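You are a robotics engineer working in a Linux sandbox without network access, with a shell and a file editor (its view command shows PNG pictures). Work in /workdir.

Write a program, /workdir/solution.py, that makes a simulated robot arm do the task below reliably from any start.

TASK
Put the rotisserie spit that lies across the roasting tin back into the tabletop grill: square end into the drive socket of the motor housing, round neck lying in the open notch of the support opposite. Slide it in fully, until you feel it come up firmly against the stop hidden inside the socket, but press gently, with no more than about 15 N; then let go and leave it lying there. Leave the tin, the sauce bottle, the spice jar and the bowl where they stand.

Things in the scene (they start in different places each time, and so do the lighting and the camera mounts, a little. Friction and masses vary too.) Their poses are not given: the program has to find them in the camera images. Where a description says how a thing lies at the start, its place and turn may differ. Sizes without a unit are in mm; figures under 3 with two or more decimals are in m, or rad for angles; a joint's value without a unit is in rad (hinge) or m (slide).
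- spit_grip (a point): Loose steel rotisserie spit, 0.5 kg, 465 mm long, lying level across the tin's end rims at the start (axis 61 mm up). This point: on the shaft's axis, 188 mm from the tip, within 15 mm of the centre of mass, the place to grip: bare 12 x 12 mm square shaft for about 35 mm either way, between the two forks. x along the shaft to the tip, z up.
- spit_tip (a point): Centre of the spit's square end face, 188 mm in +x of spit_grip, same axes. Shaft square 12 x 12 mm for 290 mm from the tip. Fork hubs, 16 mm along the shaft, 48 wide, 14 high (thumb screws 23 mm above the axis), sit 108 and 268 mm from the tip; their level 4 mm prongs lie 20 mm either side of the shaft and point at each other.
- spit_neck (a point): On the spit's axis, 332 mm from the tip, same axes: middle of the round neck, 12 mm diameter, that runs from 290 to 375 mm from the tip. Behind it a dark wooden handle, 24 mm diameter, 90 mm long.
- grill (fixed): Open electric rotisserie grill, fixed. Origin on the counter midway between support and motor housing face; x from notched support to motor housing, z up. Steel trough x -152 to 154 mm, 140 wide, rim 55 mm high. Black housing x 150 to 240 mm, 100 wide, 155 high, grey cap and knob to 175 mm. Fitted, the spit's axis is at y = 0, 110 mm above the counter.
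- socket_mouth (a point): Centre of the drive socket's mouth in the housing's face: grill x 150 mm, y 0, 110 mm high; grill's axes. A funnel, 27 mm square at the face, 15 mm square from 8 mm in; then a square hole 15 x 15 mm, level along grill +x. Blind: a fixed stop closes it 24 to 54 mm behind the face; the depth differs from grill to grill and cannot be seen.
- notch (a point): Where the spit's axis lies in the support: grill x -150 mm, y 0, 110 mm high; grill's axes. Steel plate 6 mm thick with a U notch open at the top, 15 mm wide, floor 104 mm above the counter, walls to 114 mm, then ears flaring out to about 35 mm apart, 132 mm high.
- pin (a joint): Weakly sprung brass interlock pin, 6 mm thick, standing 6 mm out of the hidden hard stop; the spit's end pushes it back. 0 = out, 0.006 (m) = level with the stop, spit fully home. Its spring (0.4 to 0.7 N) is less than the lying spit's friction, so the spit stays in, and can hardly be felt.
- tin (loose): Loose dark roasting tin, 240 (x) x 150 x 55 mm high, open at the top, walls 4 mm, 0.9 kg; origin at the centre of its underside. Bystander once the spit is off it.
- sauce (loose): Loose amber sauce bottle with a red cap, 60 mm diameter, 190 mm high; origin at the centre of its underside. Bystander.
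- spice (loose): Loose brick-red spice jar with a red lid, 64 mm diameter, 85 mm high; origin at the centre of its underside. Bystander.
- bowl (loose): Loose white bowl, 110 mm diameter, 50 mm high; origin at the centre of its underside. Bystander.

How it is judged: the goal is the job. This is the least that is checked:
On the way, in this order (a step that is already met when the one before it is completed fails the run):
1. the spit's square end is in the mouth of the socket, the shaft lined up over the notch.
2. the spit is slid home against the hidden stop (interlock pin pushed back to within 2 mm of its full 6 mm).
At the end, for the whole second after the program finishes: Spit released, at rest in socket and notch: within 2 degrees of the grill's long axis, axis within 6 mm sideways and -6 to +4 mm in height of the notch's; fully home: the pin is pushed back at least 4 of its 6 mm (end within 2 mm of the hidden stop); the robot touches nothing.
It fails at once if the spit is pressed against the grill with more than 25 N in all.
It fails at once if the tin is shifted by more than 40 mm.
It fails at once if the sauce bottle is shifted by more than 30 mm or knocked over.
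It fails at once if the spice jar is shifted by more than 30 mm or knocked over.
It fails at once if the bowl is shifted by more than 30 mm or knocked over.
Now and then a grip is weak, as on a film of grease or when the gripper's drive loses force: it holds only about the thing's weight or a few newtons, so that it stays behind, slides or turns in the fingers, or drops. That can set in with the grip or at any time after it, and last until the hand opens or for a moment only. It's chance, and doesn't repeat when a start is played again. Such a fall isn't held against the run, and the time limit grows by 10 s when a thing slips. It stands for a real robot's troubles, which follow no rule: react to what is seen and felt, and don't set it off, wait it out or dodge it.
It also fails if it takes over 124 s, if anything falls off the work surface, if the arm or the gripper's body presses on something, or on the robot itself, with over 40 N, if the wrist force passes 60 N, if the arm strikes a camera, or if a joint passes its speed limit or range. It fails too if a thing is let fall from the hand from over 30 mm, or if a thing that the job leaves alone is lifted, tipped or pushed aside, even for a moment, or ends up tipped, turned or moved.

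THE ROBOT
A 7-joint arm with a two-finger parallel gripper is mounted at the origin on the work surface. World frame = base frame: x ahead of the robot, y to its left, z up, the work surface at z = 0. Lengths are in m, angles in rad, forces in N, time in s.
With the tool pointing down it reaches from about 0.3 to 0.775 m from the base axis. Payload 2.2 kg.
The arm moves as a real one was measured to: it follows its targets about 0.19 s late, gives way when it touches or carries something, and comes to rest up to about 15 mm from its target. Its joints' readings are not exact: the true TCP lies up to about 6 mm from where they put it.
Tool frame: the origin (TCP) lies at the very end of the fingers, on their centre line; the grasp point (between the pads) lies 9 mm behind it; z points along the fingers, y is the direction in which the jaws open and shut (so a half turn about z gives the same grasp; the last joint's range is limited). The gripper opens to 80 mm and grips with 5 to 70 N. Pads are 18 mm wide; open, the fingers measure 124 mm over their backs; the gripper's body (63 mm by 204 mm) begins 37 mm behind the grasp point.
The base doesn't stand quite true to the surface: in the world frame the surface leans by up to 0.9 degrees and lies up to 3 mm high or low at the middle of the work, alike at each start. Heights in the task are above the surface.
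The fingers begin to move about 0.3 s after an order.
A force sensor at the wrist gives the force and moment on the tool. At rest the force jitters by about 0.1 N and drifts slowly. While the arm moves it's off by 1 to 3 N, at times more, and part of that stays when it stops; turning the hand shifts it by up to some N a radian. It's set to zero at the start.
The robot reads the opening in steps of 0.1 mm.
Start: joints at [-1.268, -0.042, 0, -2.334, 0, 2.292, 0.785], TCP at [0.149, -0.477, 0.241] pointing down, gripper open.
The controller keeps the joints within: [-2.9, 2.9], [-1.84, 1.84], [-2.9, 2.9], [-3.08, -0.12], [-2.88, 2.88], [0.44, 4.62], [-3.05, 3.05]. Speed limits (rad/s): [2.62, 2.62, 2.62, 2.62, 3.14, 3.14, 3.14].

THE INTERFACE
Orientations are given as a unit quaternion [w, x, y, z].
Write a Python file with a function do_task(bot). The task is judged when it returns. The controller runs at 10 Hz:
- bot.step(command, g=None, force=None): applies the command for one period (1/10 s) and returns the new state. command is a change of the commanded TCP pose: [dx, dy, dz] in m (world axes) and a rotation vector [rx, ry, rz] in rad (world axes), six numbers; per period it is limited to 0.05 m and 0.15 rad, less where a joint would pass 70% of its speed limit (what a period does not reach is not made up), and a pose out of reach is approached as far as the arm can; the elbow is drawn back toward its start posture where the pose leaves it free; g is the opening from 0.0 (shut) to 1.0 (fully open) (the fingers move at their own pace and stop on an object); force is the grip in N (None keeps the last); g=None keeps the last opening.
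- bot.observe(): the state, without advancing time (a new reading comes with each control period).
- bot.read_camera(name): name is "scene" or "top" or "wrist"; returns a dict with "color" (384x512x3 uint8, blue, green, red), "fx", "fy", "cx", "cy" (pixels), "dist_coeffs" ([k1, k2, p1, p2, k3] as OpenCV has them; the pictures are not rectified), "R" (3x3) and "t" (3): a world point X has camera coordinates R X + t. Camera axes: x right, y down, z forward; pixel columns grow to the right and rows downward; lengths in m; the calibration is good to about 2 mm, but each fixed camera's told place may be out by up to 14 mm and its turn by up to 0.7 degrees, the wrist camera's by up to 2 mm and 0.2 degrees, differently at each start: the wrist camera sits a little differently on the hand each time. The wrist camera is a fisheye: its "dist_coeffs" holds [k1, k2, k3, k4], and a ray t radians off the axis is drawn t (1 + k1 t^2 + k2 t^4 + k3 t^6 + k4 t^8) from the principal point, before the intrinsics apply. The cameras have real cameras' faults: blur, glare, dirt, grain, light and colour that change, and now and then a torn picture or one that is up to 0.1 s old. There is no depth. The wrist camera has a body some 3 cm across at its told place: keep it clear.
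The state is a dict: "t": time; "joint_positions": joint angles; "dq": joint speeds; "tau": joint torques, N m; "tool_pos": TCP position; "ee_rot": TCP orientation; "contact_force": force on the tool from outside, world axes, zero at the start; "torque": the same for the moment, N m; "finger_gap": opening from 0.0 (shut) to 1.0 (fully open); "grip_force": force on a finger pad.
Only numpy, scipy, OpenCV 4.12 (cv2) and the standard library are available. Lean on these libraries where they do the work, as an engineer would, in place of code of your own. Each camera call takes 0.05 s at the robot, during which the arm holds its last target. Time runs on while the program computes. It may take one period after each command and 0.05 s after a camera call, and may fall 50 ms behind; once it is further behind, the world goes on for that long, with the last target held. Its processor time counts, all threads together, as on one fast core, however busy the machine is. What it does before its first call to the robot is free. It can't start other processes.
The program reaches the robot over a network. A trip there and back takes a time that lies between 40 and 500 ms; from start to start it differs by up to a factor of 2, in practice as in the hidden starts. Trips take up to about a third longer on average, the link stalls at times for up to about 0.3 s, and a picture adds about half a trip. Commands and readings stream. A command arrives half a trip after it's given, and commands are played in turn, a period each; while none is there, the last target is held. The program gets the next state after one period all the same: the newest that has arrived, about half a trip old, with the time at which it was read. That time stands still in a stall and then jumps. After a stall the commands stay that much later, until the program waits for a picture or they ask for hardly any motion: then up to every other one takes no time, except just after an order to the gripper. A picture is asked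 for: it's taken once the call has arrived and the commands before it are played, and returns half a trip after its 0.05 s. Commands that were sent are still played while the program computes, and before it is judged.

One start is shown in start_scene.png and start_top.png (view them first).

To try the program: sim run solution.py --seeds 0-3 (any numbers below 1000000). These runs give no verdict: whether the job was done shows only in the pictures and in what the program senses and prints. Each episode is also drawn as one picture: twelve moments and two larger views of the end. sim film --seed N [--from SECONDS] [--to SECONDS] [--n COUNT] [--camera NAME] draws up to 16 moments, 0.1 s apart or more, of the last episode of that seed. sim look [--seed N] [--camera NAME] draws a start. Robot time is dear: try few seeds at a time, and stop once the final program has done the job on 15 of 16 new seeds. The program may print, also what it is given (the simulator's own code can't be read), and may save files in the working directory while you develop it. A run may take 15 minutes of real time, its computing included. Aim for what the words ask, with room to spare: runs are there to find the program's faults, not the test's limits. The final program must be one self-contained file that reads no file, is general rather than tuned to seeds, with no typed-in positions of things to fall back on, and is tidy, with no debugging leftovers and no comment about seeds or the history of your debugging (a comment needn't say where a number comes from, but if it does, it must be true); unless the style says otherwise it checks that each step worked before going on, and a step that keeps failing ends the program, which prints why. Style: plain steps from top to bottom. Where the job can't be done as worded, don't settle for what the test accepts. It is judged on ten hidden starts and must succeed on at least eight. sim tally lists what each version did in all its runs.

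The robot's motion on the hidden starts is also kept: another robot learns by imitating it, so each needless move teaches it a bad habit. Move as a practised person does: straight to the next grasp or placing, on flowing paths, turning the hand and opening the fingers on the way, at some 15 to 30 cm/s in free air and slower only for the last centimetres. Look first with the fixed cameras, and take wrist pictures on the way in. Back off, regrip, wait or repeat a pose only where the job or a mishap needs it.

```bash
cd /workdir; ls -la; sim --help; nproc; python3 -c "import cv2,scipy,numpy;print(cv2.__version__,scipy.__version__,numpy.__version__)"
```

View /workdir/start_scene.png

View /workdir/start_top.png

```text
total 428
drwxr-xr-x  3 agent agent   4096 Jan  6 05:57 .
drwxr-xr-x 23 root  root    4096 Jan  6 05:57 ..
drwxr-xr-x  2 agent agent   4096 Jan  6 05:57 pics
-rw-r--r--  1 agent agent 215133 Jan  1  1970 start_scene.png
-rw-r--r--  1 agent agent 208276 Jan  1  1970 start_top.png
usage: sim [-h] {run,look,film,tally} ...

positional arguments:
  {run,look,film,tally}

options:
  -h, --help            show this help message and exit
4
4.12.0 1.16.1 2.3.5
```

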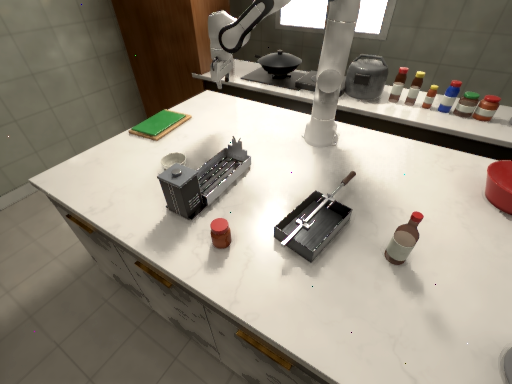

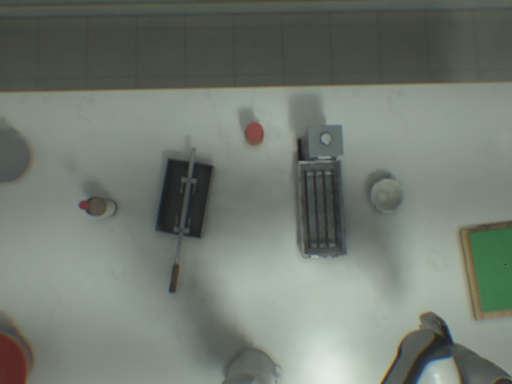

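```bash
cd /workdir; for c in run look film tally; do sim $c --help; done; ls pics; sim tally; python3 -c "import matplotlib; print('mpl')"
```

```text
usage: sim run [-h] [--seeds SEEDS] [--film] program

positional arguments:
  program

options:
  -h, --help     show this help message and exit
  --seeds SEEDS
  --film
usage: sim look [-h] [--seed SEED] [--camera CAMERA]

options:
  -h, --help       show this help message and exit
  --seed SEED
  --camera CAMERA
usage: sim film [-h] [--seed SEED] [--from START] [--to STOP] [--n N]
                [--camera CAMERA]

options:
  -h, --help       show this help message and exit
  --seed SEED
  --from START
  --to STOP
  --n N
  --camera CAMERA
usage: sim tally [-h] [program]

positional arguments:
  program

options:
  -h, --help  show this help message and exit
no runs yet
Traceback (most recent call last):
  File "<string>", line 1, in <module>
    import matplotlib; print('mpl')
    ^^^^^^^^^^^^^^^^^
ModuleNotFoundError: No module named 'matplotlib'
```

```bash
cd /workdir; for s in 1 2 3 4 5 6; do sim look --seed $s --camera top; done; sim look --seed 1 --camera wrist; sim look --seed 1 --camera scene; ls pics
```

```text
picture: /workdir/pics/look_1.png
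picture: /workdir/pics/look_2.png
picture: /workdir/pics/look_3.png
picture: /workdir/pics/look_4.png
picture: /workdir/pics/look_5.png
picture: /workdir/pics/look_6.png
picture: /workdir/pics/look_7.png
picture: /workdir/pics/look_8.png
look_1.png
look_2.png
look_3.png
look_4.png
look_5.png
look_6.png
look_7.png
look_8.png
```

```bash
cd /workdir; python3 -c "
import cv2,numpy as np
I=[cv2.imread(f'pics/look_{i}.png') for i in range(1,9)]
print([i.shape for i in I])
I=[cv2.resize(i,(512,384)) for i in I]+[np.zeros((384,512,3),np.uint8)]
cv2.imwrite('m.png',np.vstack([np.hstack(I[i:i+3]) for i in (0,3,6)]))"
```

View /workdir/m.png

```text
[(384, 512, 3), (384, 512, 3), (384, 512, 3), (384, 512, 3), (384, 512, 3), (384, 512, 3), (384, 512, 3), (384, 512, 3)]
```

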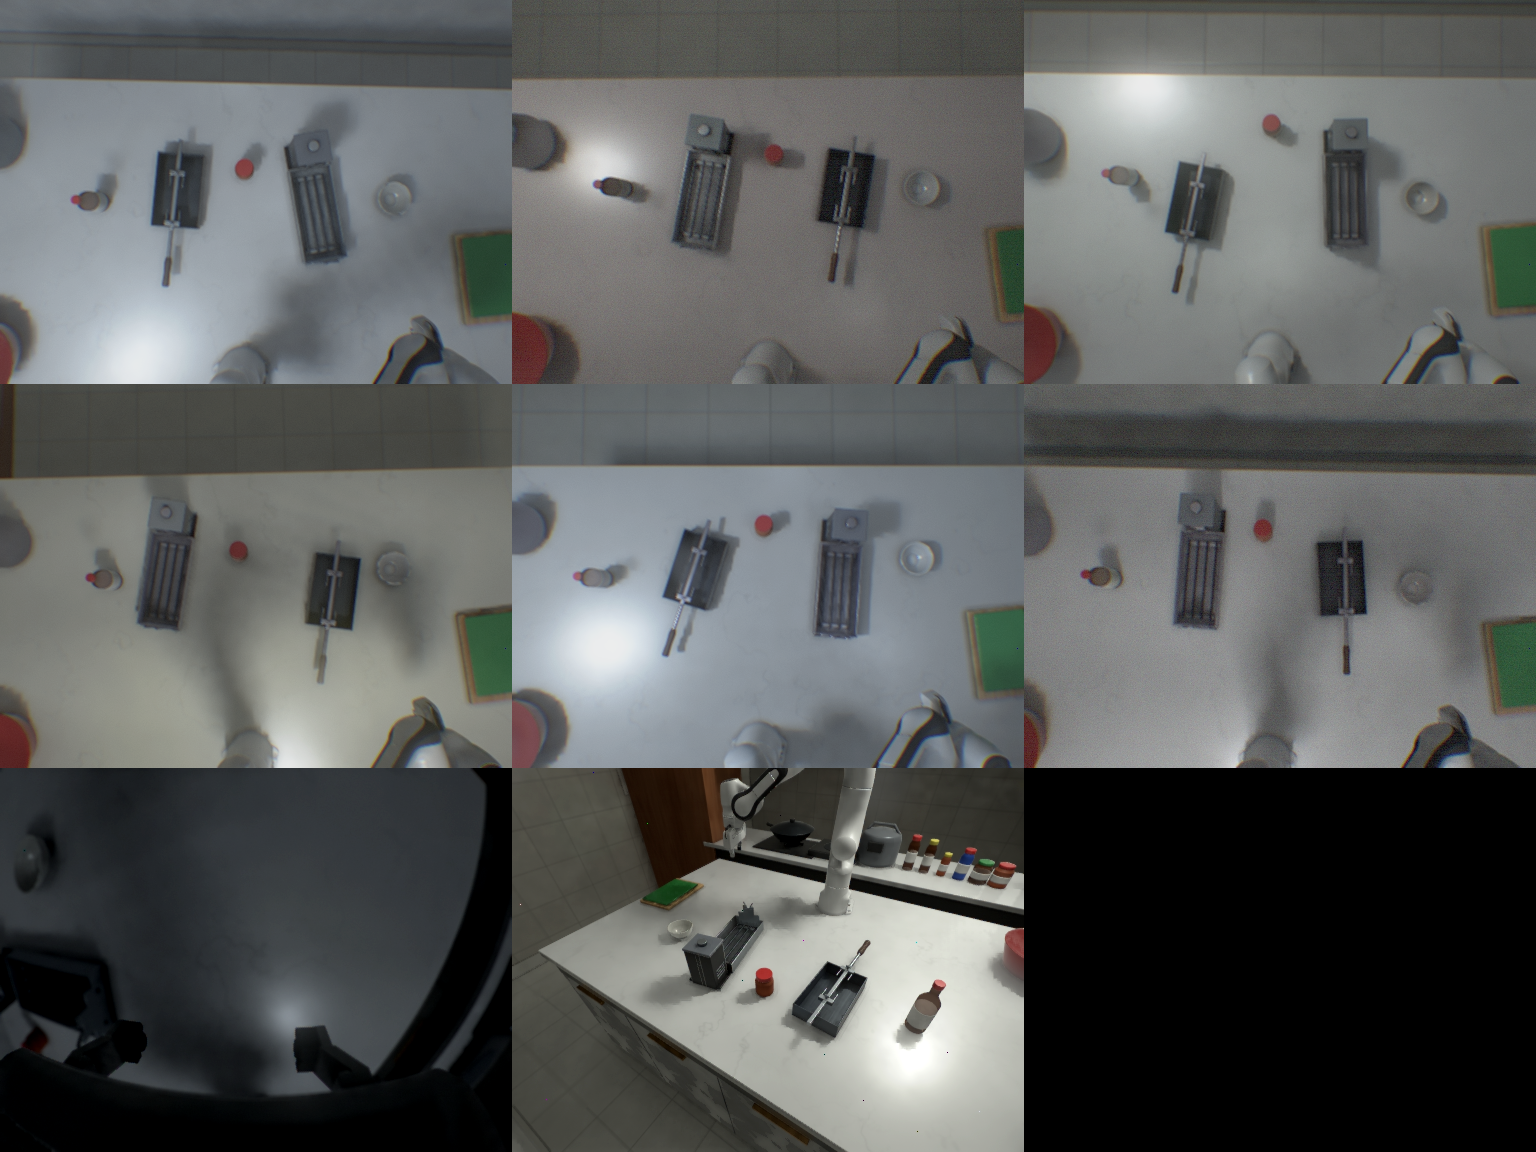

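```bash
cd /workdir; mkdir -p dev data; cat > dev/grab.py <<'E'
import numpy as np, pickle, time, os
def do_task(bot):
    s=bot.observe()
    d={'s':s}
    for n in ('top','scene','wrist'):
        d[n]=bot.read_camera(n)
        print(n,{k:(np.round(v,4).tolist()) for k,v in d[n].items() if k!='color'}, 'C',-np.array(d[n]['R']).T@d[n]['t'], bot.observe()['t'])
    print(s)
    pickle.dump(d,open(f'data/start_{time.time_ns()}.pkl','wb'))
E
time sim run dev/grab.py --seeds 1-4; ls data pics
```

```text
seed 1: ran (3.62 s)
  peaks (forces smoothed over 0.04 s; joint_speed as a share of its limit): {'wrist_N': 0.07, 'joint_speed': 0.0}
  printed:
    top {'fx': 366.3733, 'fy': 366.3733, 'cx': 255.5, 'cy': 191.5, 'dist_coeffs': [0.0, 0.0, 0.0, 0.0, 0.0], 'R': [[0.0147, -0.9999, 0.0077], [-0.998, -0.0152, -0.062], [0.0621, -0.0068, -0.998]], 't': [-0.03, 0.5637, 1.1898]} C [ 0.48905214 -0.01335126  1.22267765] 0.5
    scene {'fx': 264.2133, 'fy': 264.2133, 'cx': 255.5, 'cy': 191.5, 'dist_coeffs': [-0.0033, 0.0014, 0.0, 0.0, 0.0], 'R': [[-0.5292, 0.8485, 0.0002], [0.5646, 0.3523, -0.7464], [-0.6334, -0.3949, -0.6655]], 't': [0.3334, -0.2689, 1.336]} C [1.17442002 0.33941874 0.68831634] 1.2917
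    wrist {'fx': 239.1808, 'fy': 239.2576, 'cx': 255.8488, 'cy': 185.8936, 'dist_coeffs': [-0.0225, -0.0009, 0.0005, -0.0008], 'R': [[-0.9548, -0.2972, 0.0001], [-0.2762, 0.8874, 0.3691], [-0.1098, 0.3524, -0.9294]], 't': [-0.0183, 0.4159, 0.5225]} C [ 0.1547473  -0.55862337  0.33210946] 2.0583
    {'t': 0.0, 'joint_positions': array([-1.26809970e+00, -4.25563519e-02,  1.00462512e-04, -2.33684870e+00,
            4.87565892e-07,  2.29242723e+00,  7.85399028e-01]), 'dq': array([-0.00187191,  0.00021527,  0.00233927,  0.00161455,  0.00118593,
            0.0018831 ,  0.00090267]), 'tau': array([  0.06080388, -26.39223036,   0.04974414,  21.20118603,
             0.49279148,   2.38045334,   0.06443373]), 'tool_pos': array([ 0.14879548, -0.47629367,  0.24048196]), 'ee_rot': array([-5.50843997e-04,  8.05663626e-01, -5.92372562e-01, -7.52484475e-04]), 'contact_force': array([0., 0., 0.]), 'torque': array([ 0.00489579, -0.01120133,  0.00331403]), 'grip_force': 0.0, 'finger_gap': 0.9994285714285713}
seed 2: ran (3.21 s)
  peaks (forces smoothed over 0.04 s; joint_speed as a share of its limit): {'wrist_N': 0.07, 'joint_speed': 0.0}
  printed:
    top {'fx': 366.3733, 'fy': 366.3733, 'cx': 255.5, 'cy': 191.5, 'dist_coeffs': [0.0, 0.0, 0.0, 0.0, 0.0], 'R': [[0.0009, -0.999, -0.0448], [-0.9983, 0.0017, -0.0581], [0.0581, 0.0448, -0.9973]], 't': [0.0089, 0.5648, 1.2025]} C [ 0.49395574 -0.04595449  1.23243946] 0.4417
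    scene {'fx': 264.2133, 'fy': 264.2133, 'cx': 255.5, 'cy': 191.5, 'dist_coeffs': [-0.0033, 0.0014, 0.0, 0.0, 0.0], 'R': [[-0.5354, 0.8439, 0.0347], [0.5328, 0.3693, -0.7615], [-0.6554, -0.3892, -0.6473]], 't': [0.301, -0.2256, 1.3357]} C [1.15672231 0.34908992 0.68237571] 1.0667
    wrist {'fx': 239.1808, 'fy': 239.2576, 'cx': 255.8488, 'cy': 185.8936, 'dist_coeffs': [-0.0225, -0.0009, 0.0005, -0.0008], 'R': [[-0.9548, -0.2972, 0.0001], [-0.2762, 0.8874, 0.3691], [-0.1098, 0.3524, -0.9294]], 't': [-0.0183, 0.4159, 0.5225]} C [ 0.15474731 -0.55862143  0.33211133] 1.7167
    {'t': 0.0, 'joint_positions': array([-1.26809676e+00, -4.25562772e-02,  1.01865525e-04, -2.33684673e+00,
           -1.88578670e-06,  2.29242898e+00,  7.85400482e-01]), 'dq': array([ 0.00130023,  0.00107209,  0.00130759, -0.00180883,  0.00092083,
            0.00078735,  0.00023885]), 'tau': array([ 5.79223907e-02, -2.64095816e+01,  2.14914384e-02,  2.11784774e+01,
            4.81131329e-01,  2.37447604e+00,  4.42826413e-02]), 'tool_pos': array([ 0.14879765, -0.47629424,  0.24048292]), 'ee_rot': array([-5.49021506e-04,  8.05664947e-01, -5.92370769e-01, -7.51563363e-04]), 'contact_force': array([0., 0., 0.]), 'torque': array([ 0.00123299,  0.00643257, -0.00350342]), 'grip_force': 0.0, 'finger_gap': 0.9994285714285713}
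seed 3: ran (2.98 s)
  peaks (forces smoothed over 0.04 s; joint_speed as a share of its limit): {'wrist_N': 0.07, 'joint_speed': 0.0}
  printed:
    top {'fx': 366.3733, 'fy': 366.3733, 'cx': 255.5, 'cy': 191.5, 'dist_coeffs': [0.0, 0.0, 0.0, 0.0, 0.0], 'R': [[0.0152, -0.9998, -0.0132], [-0.9997, -0.0149, -0.0191], [0.0189, 0.0135, -0.9997]], 't': [-0.0406, 0.5454, 1.2539]} C [ 0.52215307 -0.04934186  1.26342221] 0.375
    scene {'fx': 264.2133, 'fy': 264.2133, 'cx': 255.5, 'cy': 191.5, 'dist_coeffs': [-0.0033, 0.0014, 0.0, 0.0, 0.0], 'R': [[-0.5408, 0.8411, 0.0074], [0.5254, 0.3447, -0.7779], [-0.6569, -0.4168, -0.6283]], 't': [0.3362, -0.2072, 1.3483]} C [1.17634122 0.35067228 0.68351436] 0.9333
    wrist {'fx': 239.1808, 'fy': 239.2576, 'cx': 255.8488, 'cy': 185.8936, 'dist_coeffs': [-0.0225, -0.0009, 0.0005, -0.0008], 'R': [[-0.9548, -0.2972, 0.0001], [-0.2762, 0.8874, 0.3691], [-0.1098, 0.3524, -0.9294]], 't': [-0.0183, 0.4159, 0.5225]} C [ 0.1547466  -0.55862293  0.33210901] 1.4917
    {'t': 0.0, 'joint_positions': array([-1.26809887e+00, -4.25566697e-02,  9.96867171e-05, -2.33684698e+00,
            3.42355047e-06,  2.29242608e+00,  7.85401169e-01]), 'dq': array([ 1.79273393e-04,  1.49592598e-03, -4.03157942e-04, -1.30882668e-03,
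           -1.19586038e-04, -1.05361770e-03, -4.12013498e-05]), 'tau': array([  0.07711432, -26.40150915,   0.03136072,  21.16121377,
             0.48063987,   2.38544808,   0.06837896]), 'tool_pos': array([ 0.14879594, -0.47629403,  0.24048276]), 'ee_rot': array([-5.51480470e-04,  8.05662430e-01, -5.92374189e-01, -7.51465106e-04]), 'contact_force': array([0., 0., 0.]), 'torque': array([-0.00325836, -0.00452971, -0.00692671]), 'grip_force': 0.0, 'finger_gap': 0.9994285714285713}
seed 4: ran (3.45 s)
  peaks (forces smoothed over 0.04 s; joint_speed as a share of its limit): {'wrist_N': 0.07, 'joint_speed': 0.0}
  printed:
    top {'fx': 366.3733, 'fy': 366.3733, 'cx': 255.5, 'cy': 191.5, 'dist_coeffs': [0.0, 0.0, 0.0, 0.0, 0.0], 'R': [[-0.0326, -0.9994, -0.015], [-0.9978, 0.0334, -0.0569], [0.0574, 0.0132, -0.9983]], 't': [-0.0086, 0.5786, 1.2118]} C [ 0.50752604 -0.04392681  1.24247179] 0.5
    scene {'fx': 264.2133, 'fy': 264.2133, 'cx': 255.5, 'cy': 191.5, 'dist_coeffs': [-0.0033, 0.0014, 0.0, 0.0, 0.0], 'R': [[-0.5078, 0.8609, 0.0325], [0.5019, 0.3263, -0.801], [-0.7002, -0.3904, -0.5978]], 't': [0.2948, -0.1642, 1.3809]} C [1.19899312 0.33888519 0.68434833] 1.2
    wrist {'fx': 239.1808, 'fy': 239.2576, 'cx': 255.8488, 'cy': 185.8936, 'dist_coeffs': [-0.0225, -0.0009, 0.0005, -0.0008], 'R': [[-0.9548, -0.2972, 0.0001], [-0.2762, 0.8874, 0.3691], [-0.1098, 0.3524, -0.9294]], 't': [-0.0183, 0.4159, 0.5225]} C [ 0.15474757 -0.55862398  0.33210936] 1.9333
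    {'t': 0.0, 'joint_positions': array([-1.26809918e+00, -4.25562600e-02,  1.01249524e-04, -2.33684523e+00,
            9.42612973e-07,  2.29242594e+00,  7.85396436e-01]), 'dq': array([-6.59349846e-04, -6.46508225e-04, -9.65256636e-04,  2.63228380e-04,
            7.04041910e-04, -1.77146901e-04, -4.67693312e-05]), 'tau': array([ 6.47062216e-02, -2.64248802e+01,  2.44527871e-02,  2.11819441e+01,
            4.72040460e-01,  2.39936205e+00,  3.97032832e-02]), 'tool_pos': array([ 0.14879648, -0.47629455,  0.24048329]), 'ee_rot': array([-5.50352659e-04,  8.05664691e-01, -5.92371116e-01, -7.51555347e-04]), 'contact_force': array([0., 0., 0.]), 'torque': array([ 0.01286579, -0.00924075,  0.01381638]), 'grip_force': 0.0, 'finger_gap': 0.9994285714285713}
4 run
data:
start_1799215084930439075.pkl
start_1799215084943369279.pkl
start_1799215084961195423.pkl
start_1799215085118735003.pkl

pics:
look_1.png
look_2.png
look_3.png
look_4.png
look_5.png
look_6.png
look_7.png
look_8.png

real	0m4.351s
user	0m0.028s
sys	0m0.000s
```

```bash
cd /workdir; python3 -c "
import cv2,numpy as np,pickle,glob
rows=[]
for f in sorted(glob.glob('data/start*'))[:4]:
    d=pickle.load(open(f,'rb'))
    a=cv2.resize(d['top']['color'][90:310,110:410],None,fx=2.6,fy=2.6,interpolation=cv2.INTER_CUBIC)
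    b=cv2.resize(d['scene']['color'][90:310,110:410],None,fx=2.6,fy=2.6,interpolation=cv2.INTER_CUBIC)
    rows.append(np.hstack([a,b]))
cv2.imwrite('m.png',np.vstack(rows[:2]));cv2.imwrite('m2.png',np.vstack(rows[2:]))"
```

View /workdir/m.png

View /workdir/m2.png

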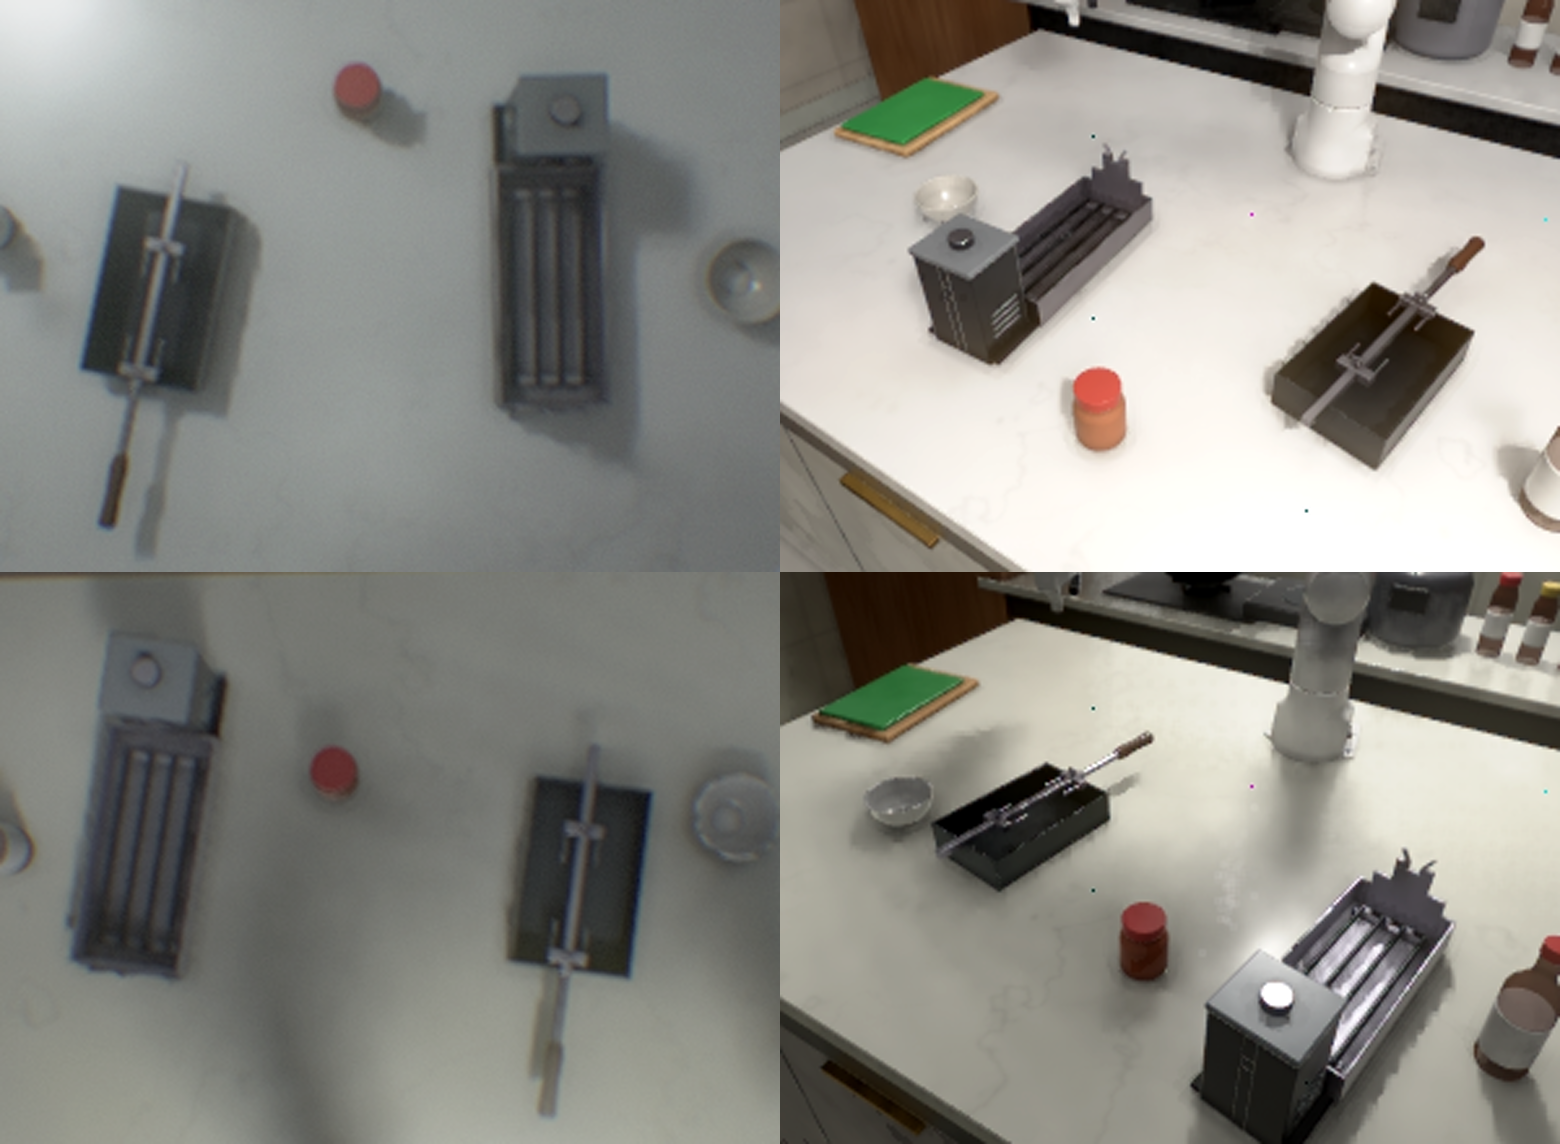

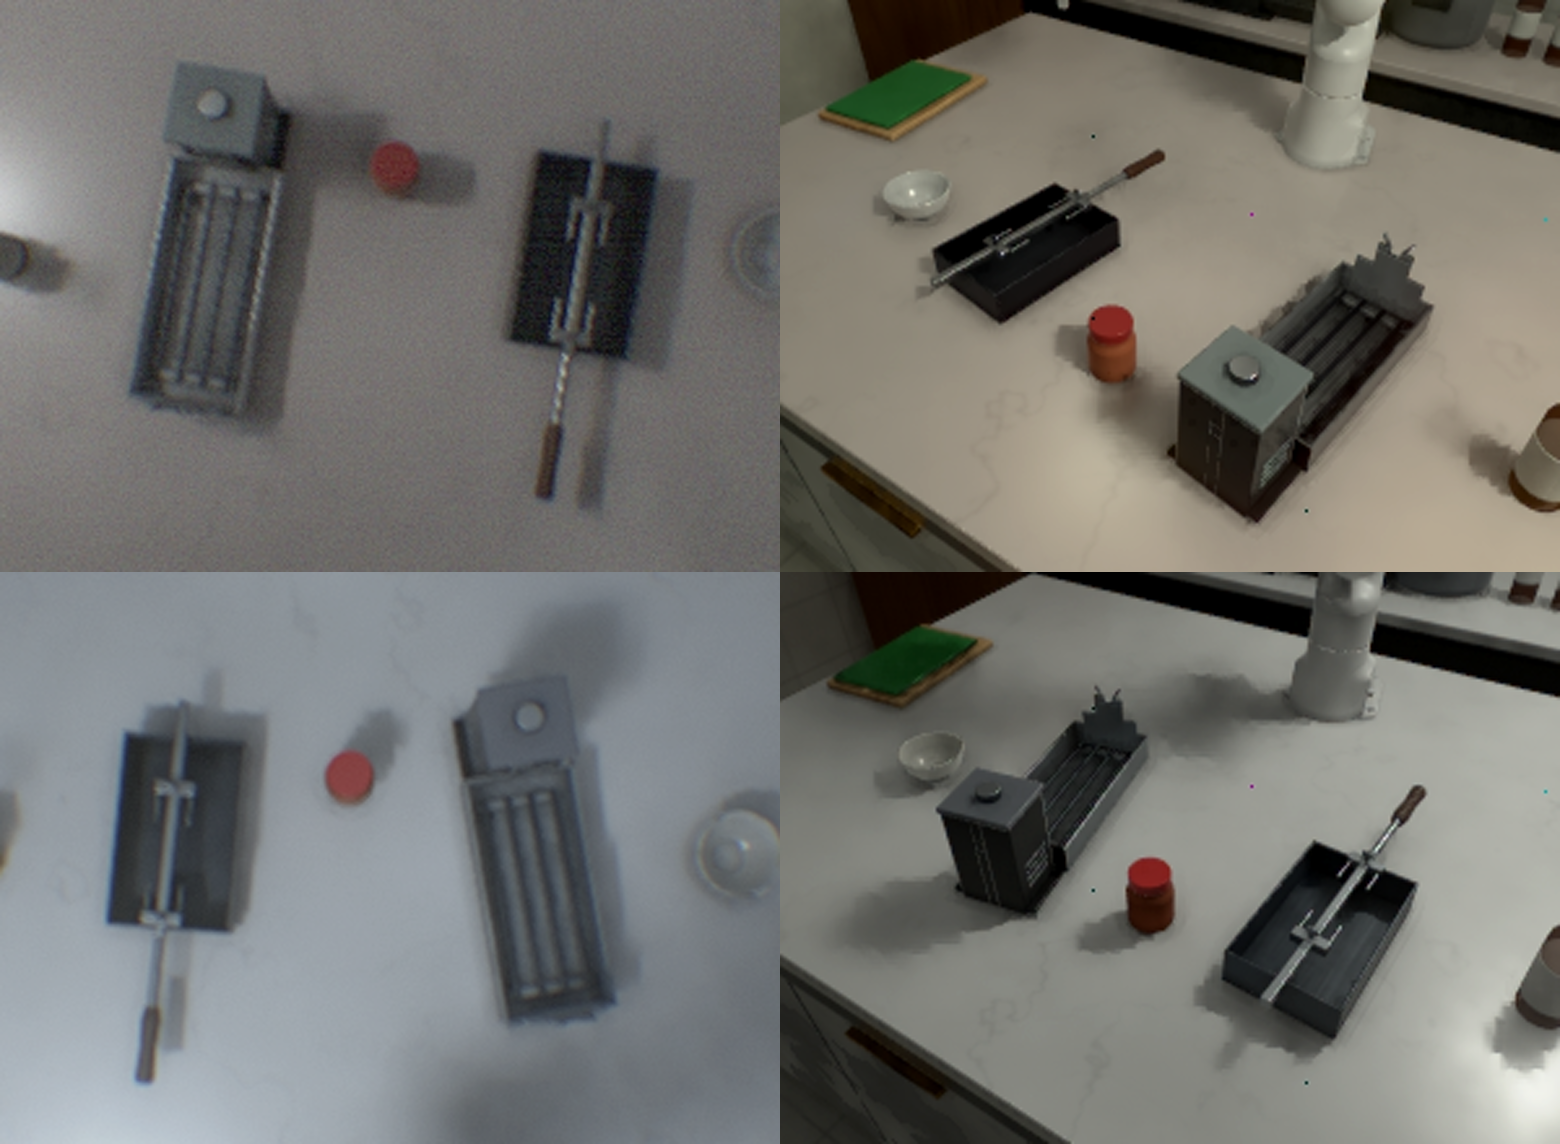

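```bash
cd /workdir; cat > dev/c0.py <<'E'
import numpy as np, cv2
from scipy.spatial.transform import Rotation as Rot
def project(c,X):
    P=X@np.array(c['R']).T+c['t']; k=c['dist_coeffs']
    if len(k)==4:
        r=np.hypot(P[...,0],P[...,1])+1e-12; th=np.arctan2(r,P[...,2]); t2=th*th
        s=th*(1+t2*(k[0]+t2*(k[1]+t2*(k[2]+t2*k[3]))))/r
    else:
        r2=(P[...,0]**2+P[...,1]**2)/P[...,2]**2; s=(1+r2*(k[0]+r2*k[1]))/P[...,2]
    return np.stack([c['fx']*s*P[...,0]+c['cx'],c['fy']*s*P[...,1]+c['cy']],-1)
def rects(c,sizes,z=0.055,res=0.004):
    n=250
    g=(np.arange(n)-n/2)*res
    X,Y=np.meshgrid(g+.5,g)
    uv=project(c,np.stack([X,Y,X*0+z],-1)).astype(np.float32)
    im=np.log(cv2.GaussianBlur(c['color'].astype(np.float32).mean(2),(0,0),.8)+8)
    o=cv2.remap(im,uv,None,cv2.INTER_LINEAR,borderMode=cv2.BORDER_REPLICATE)
    best=[(-9,) for s in sizes]
    for a in np.arange(-90,90,2.):
        M=cv2.getRotationMatrix2D((n/2,n/2),a,1)
        r=cv2.warpAffine(o,M,(n,n),borderMode=cv2.BORDER_REPLICATE)
        gx=np.clip(cv2.Sobel(r,-1,1,0,ksize=5)/128,-.06,.06); gy=np.clip(cv2.Sobel(r,-1,0,1,ksize=5)/128,-.06,.06)
        for i,(L,W) in enumerate(sizes):
            l,w=round(L/res/2),round(W/res/2)
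            ex=cv2.blur(gx,(1,2*w+1)); ey=cv2.blur(gy,(2*l+1,1))
            s=(np.roll(ey,-w,0)-np.roll(ey,w,0))*L+(np.roll(ex,-l,1)-np.roll(ex,l,1))*W
            s/=2*(L+W)
            _,m,_,p=cv2.minMaxLoc(s)
            if m>best[i][0]:
                q=cv2.invertAffineTransform(M)@[p[0],p[1],1]
                best[i]=(m,(q[0]-n/2)*res+.5,(q[1]-n/2)*res,np.radians(a))
    return best
E
cat > dev/t0.py <<'E'
import sys;sys.path.insert(0,'dev')
from c0 import *
import pickle,glob,time
for f in sorted(glob.glob('data/start*')):
    d=pickle.load(open(f,'rb'));t=time.time()
    print(np.round(rects(d['top'],[(.24,.15),(.42,.14)]),3).tolist(),time.time()-t)
E
python3 dev/t0.py
```

```text
[[0.057, 0.508, 0.254, -0.175], [0.051, 0.576, -0.244, 0.0]] 0.23266196250915527
[[0.059, 0.52, -0.276, -0.175], [0.048, 0.616, 0.264, -0.175]] 0.24407076835632324
[[0.06, 0.575, -0.241, -0.175], [0.045, 0.489, -0.225, -0.175]] 0.19551467895507812
[[0.058, 0.564, 0.228, -0.07], [0.048, 0.548, -0.203, 0.175]] 0.15857958793640137
```

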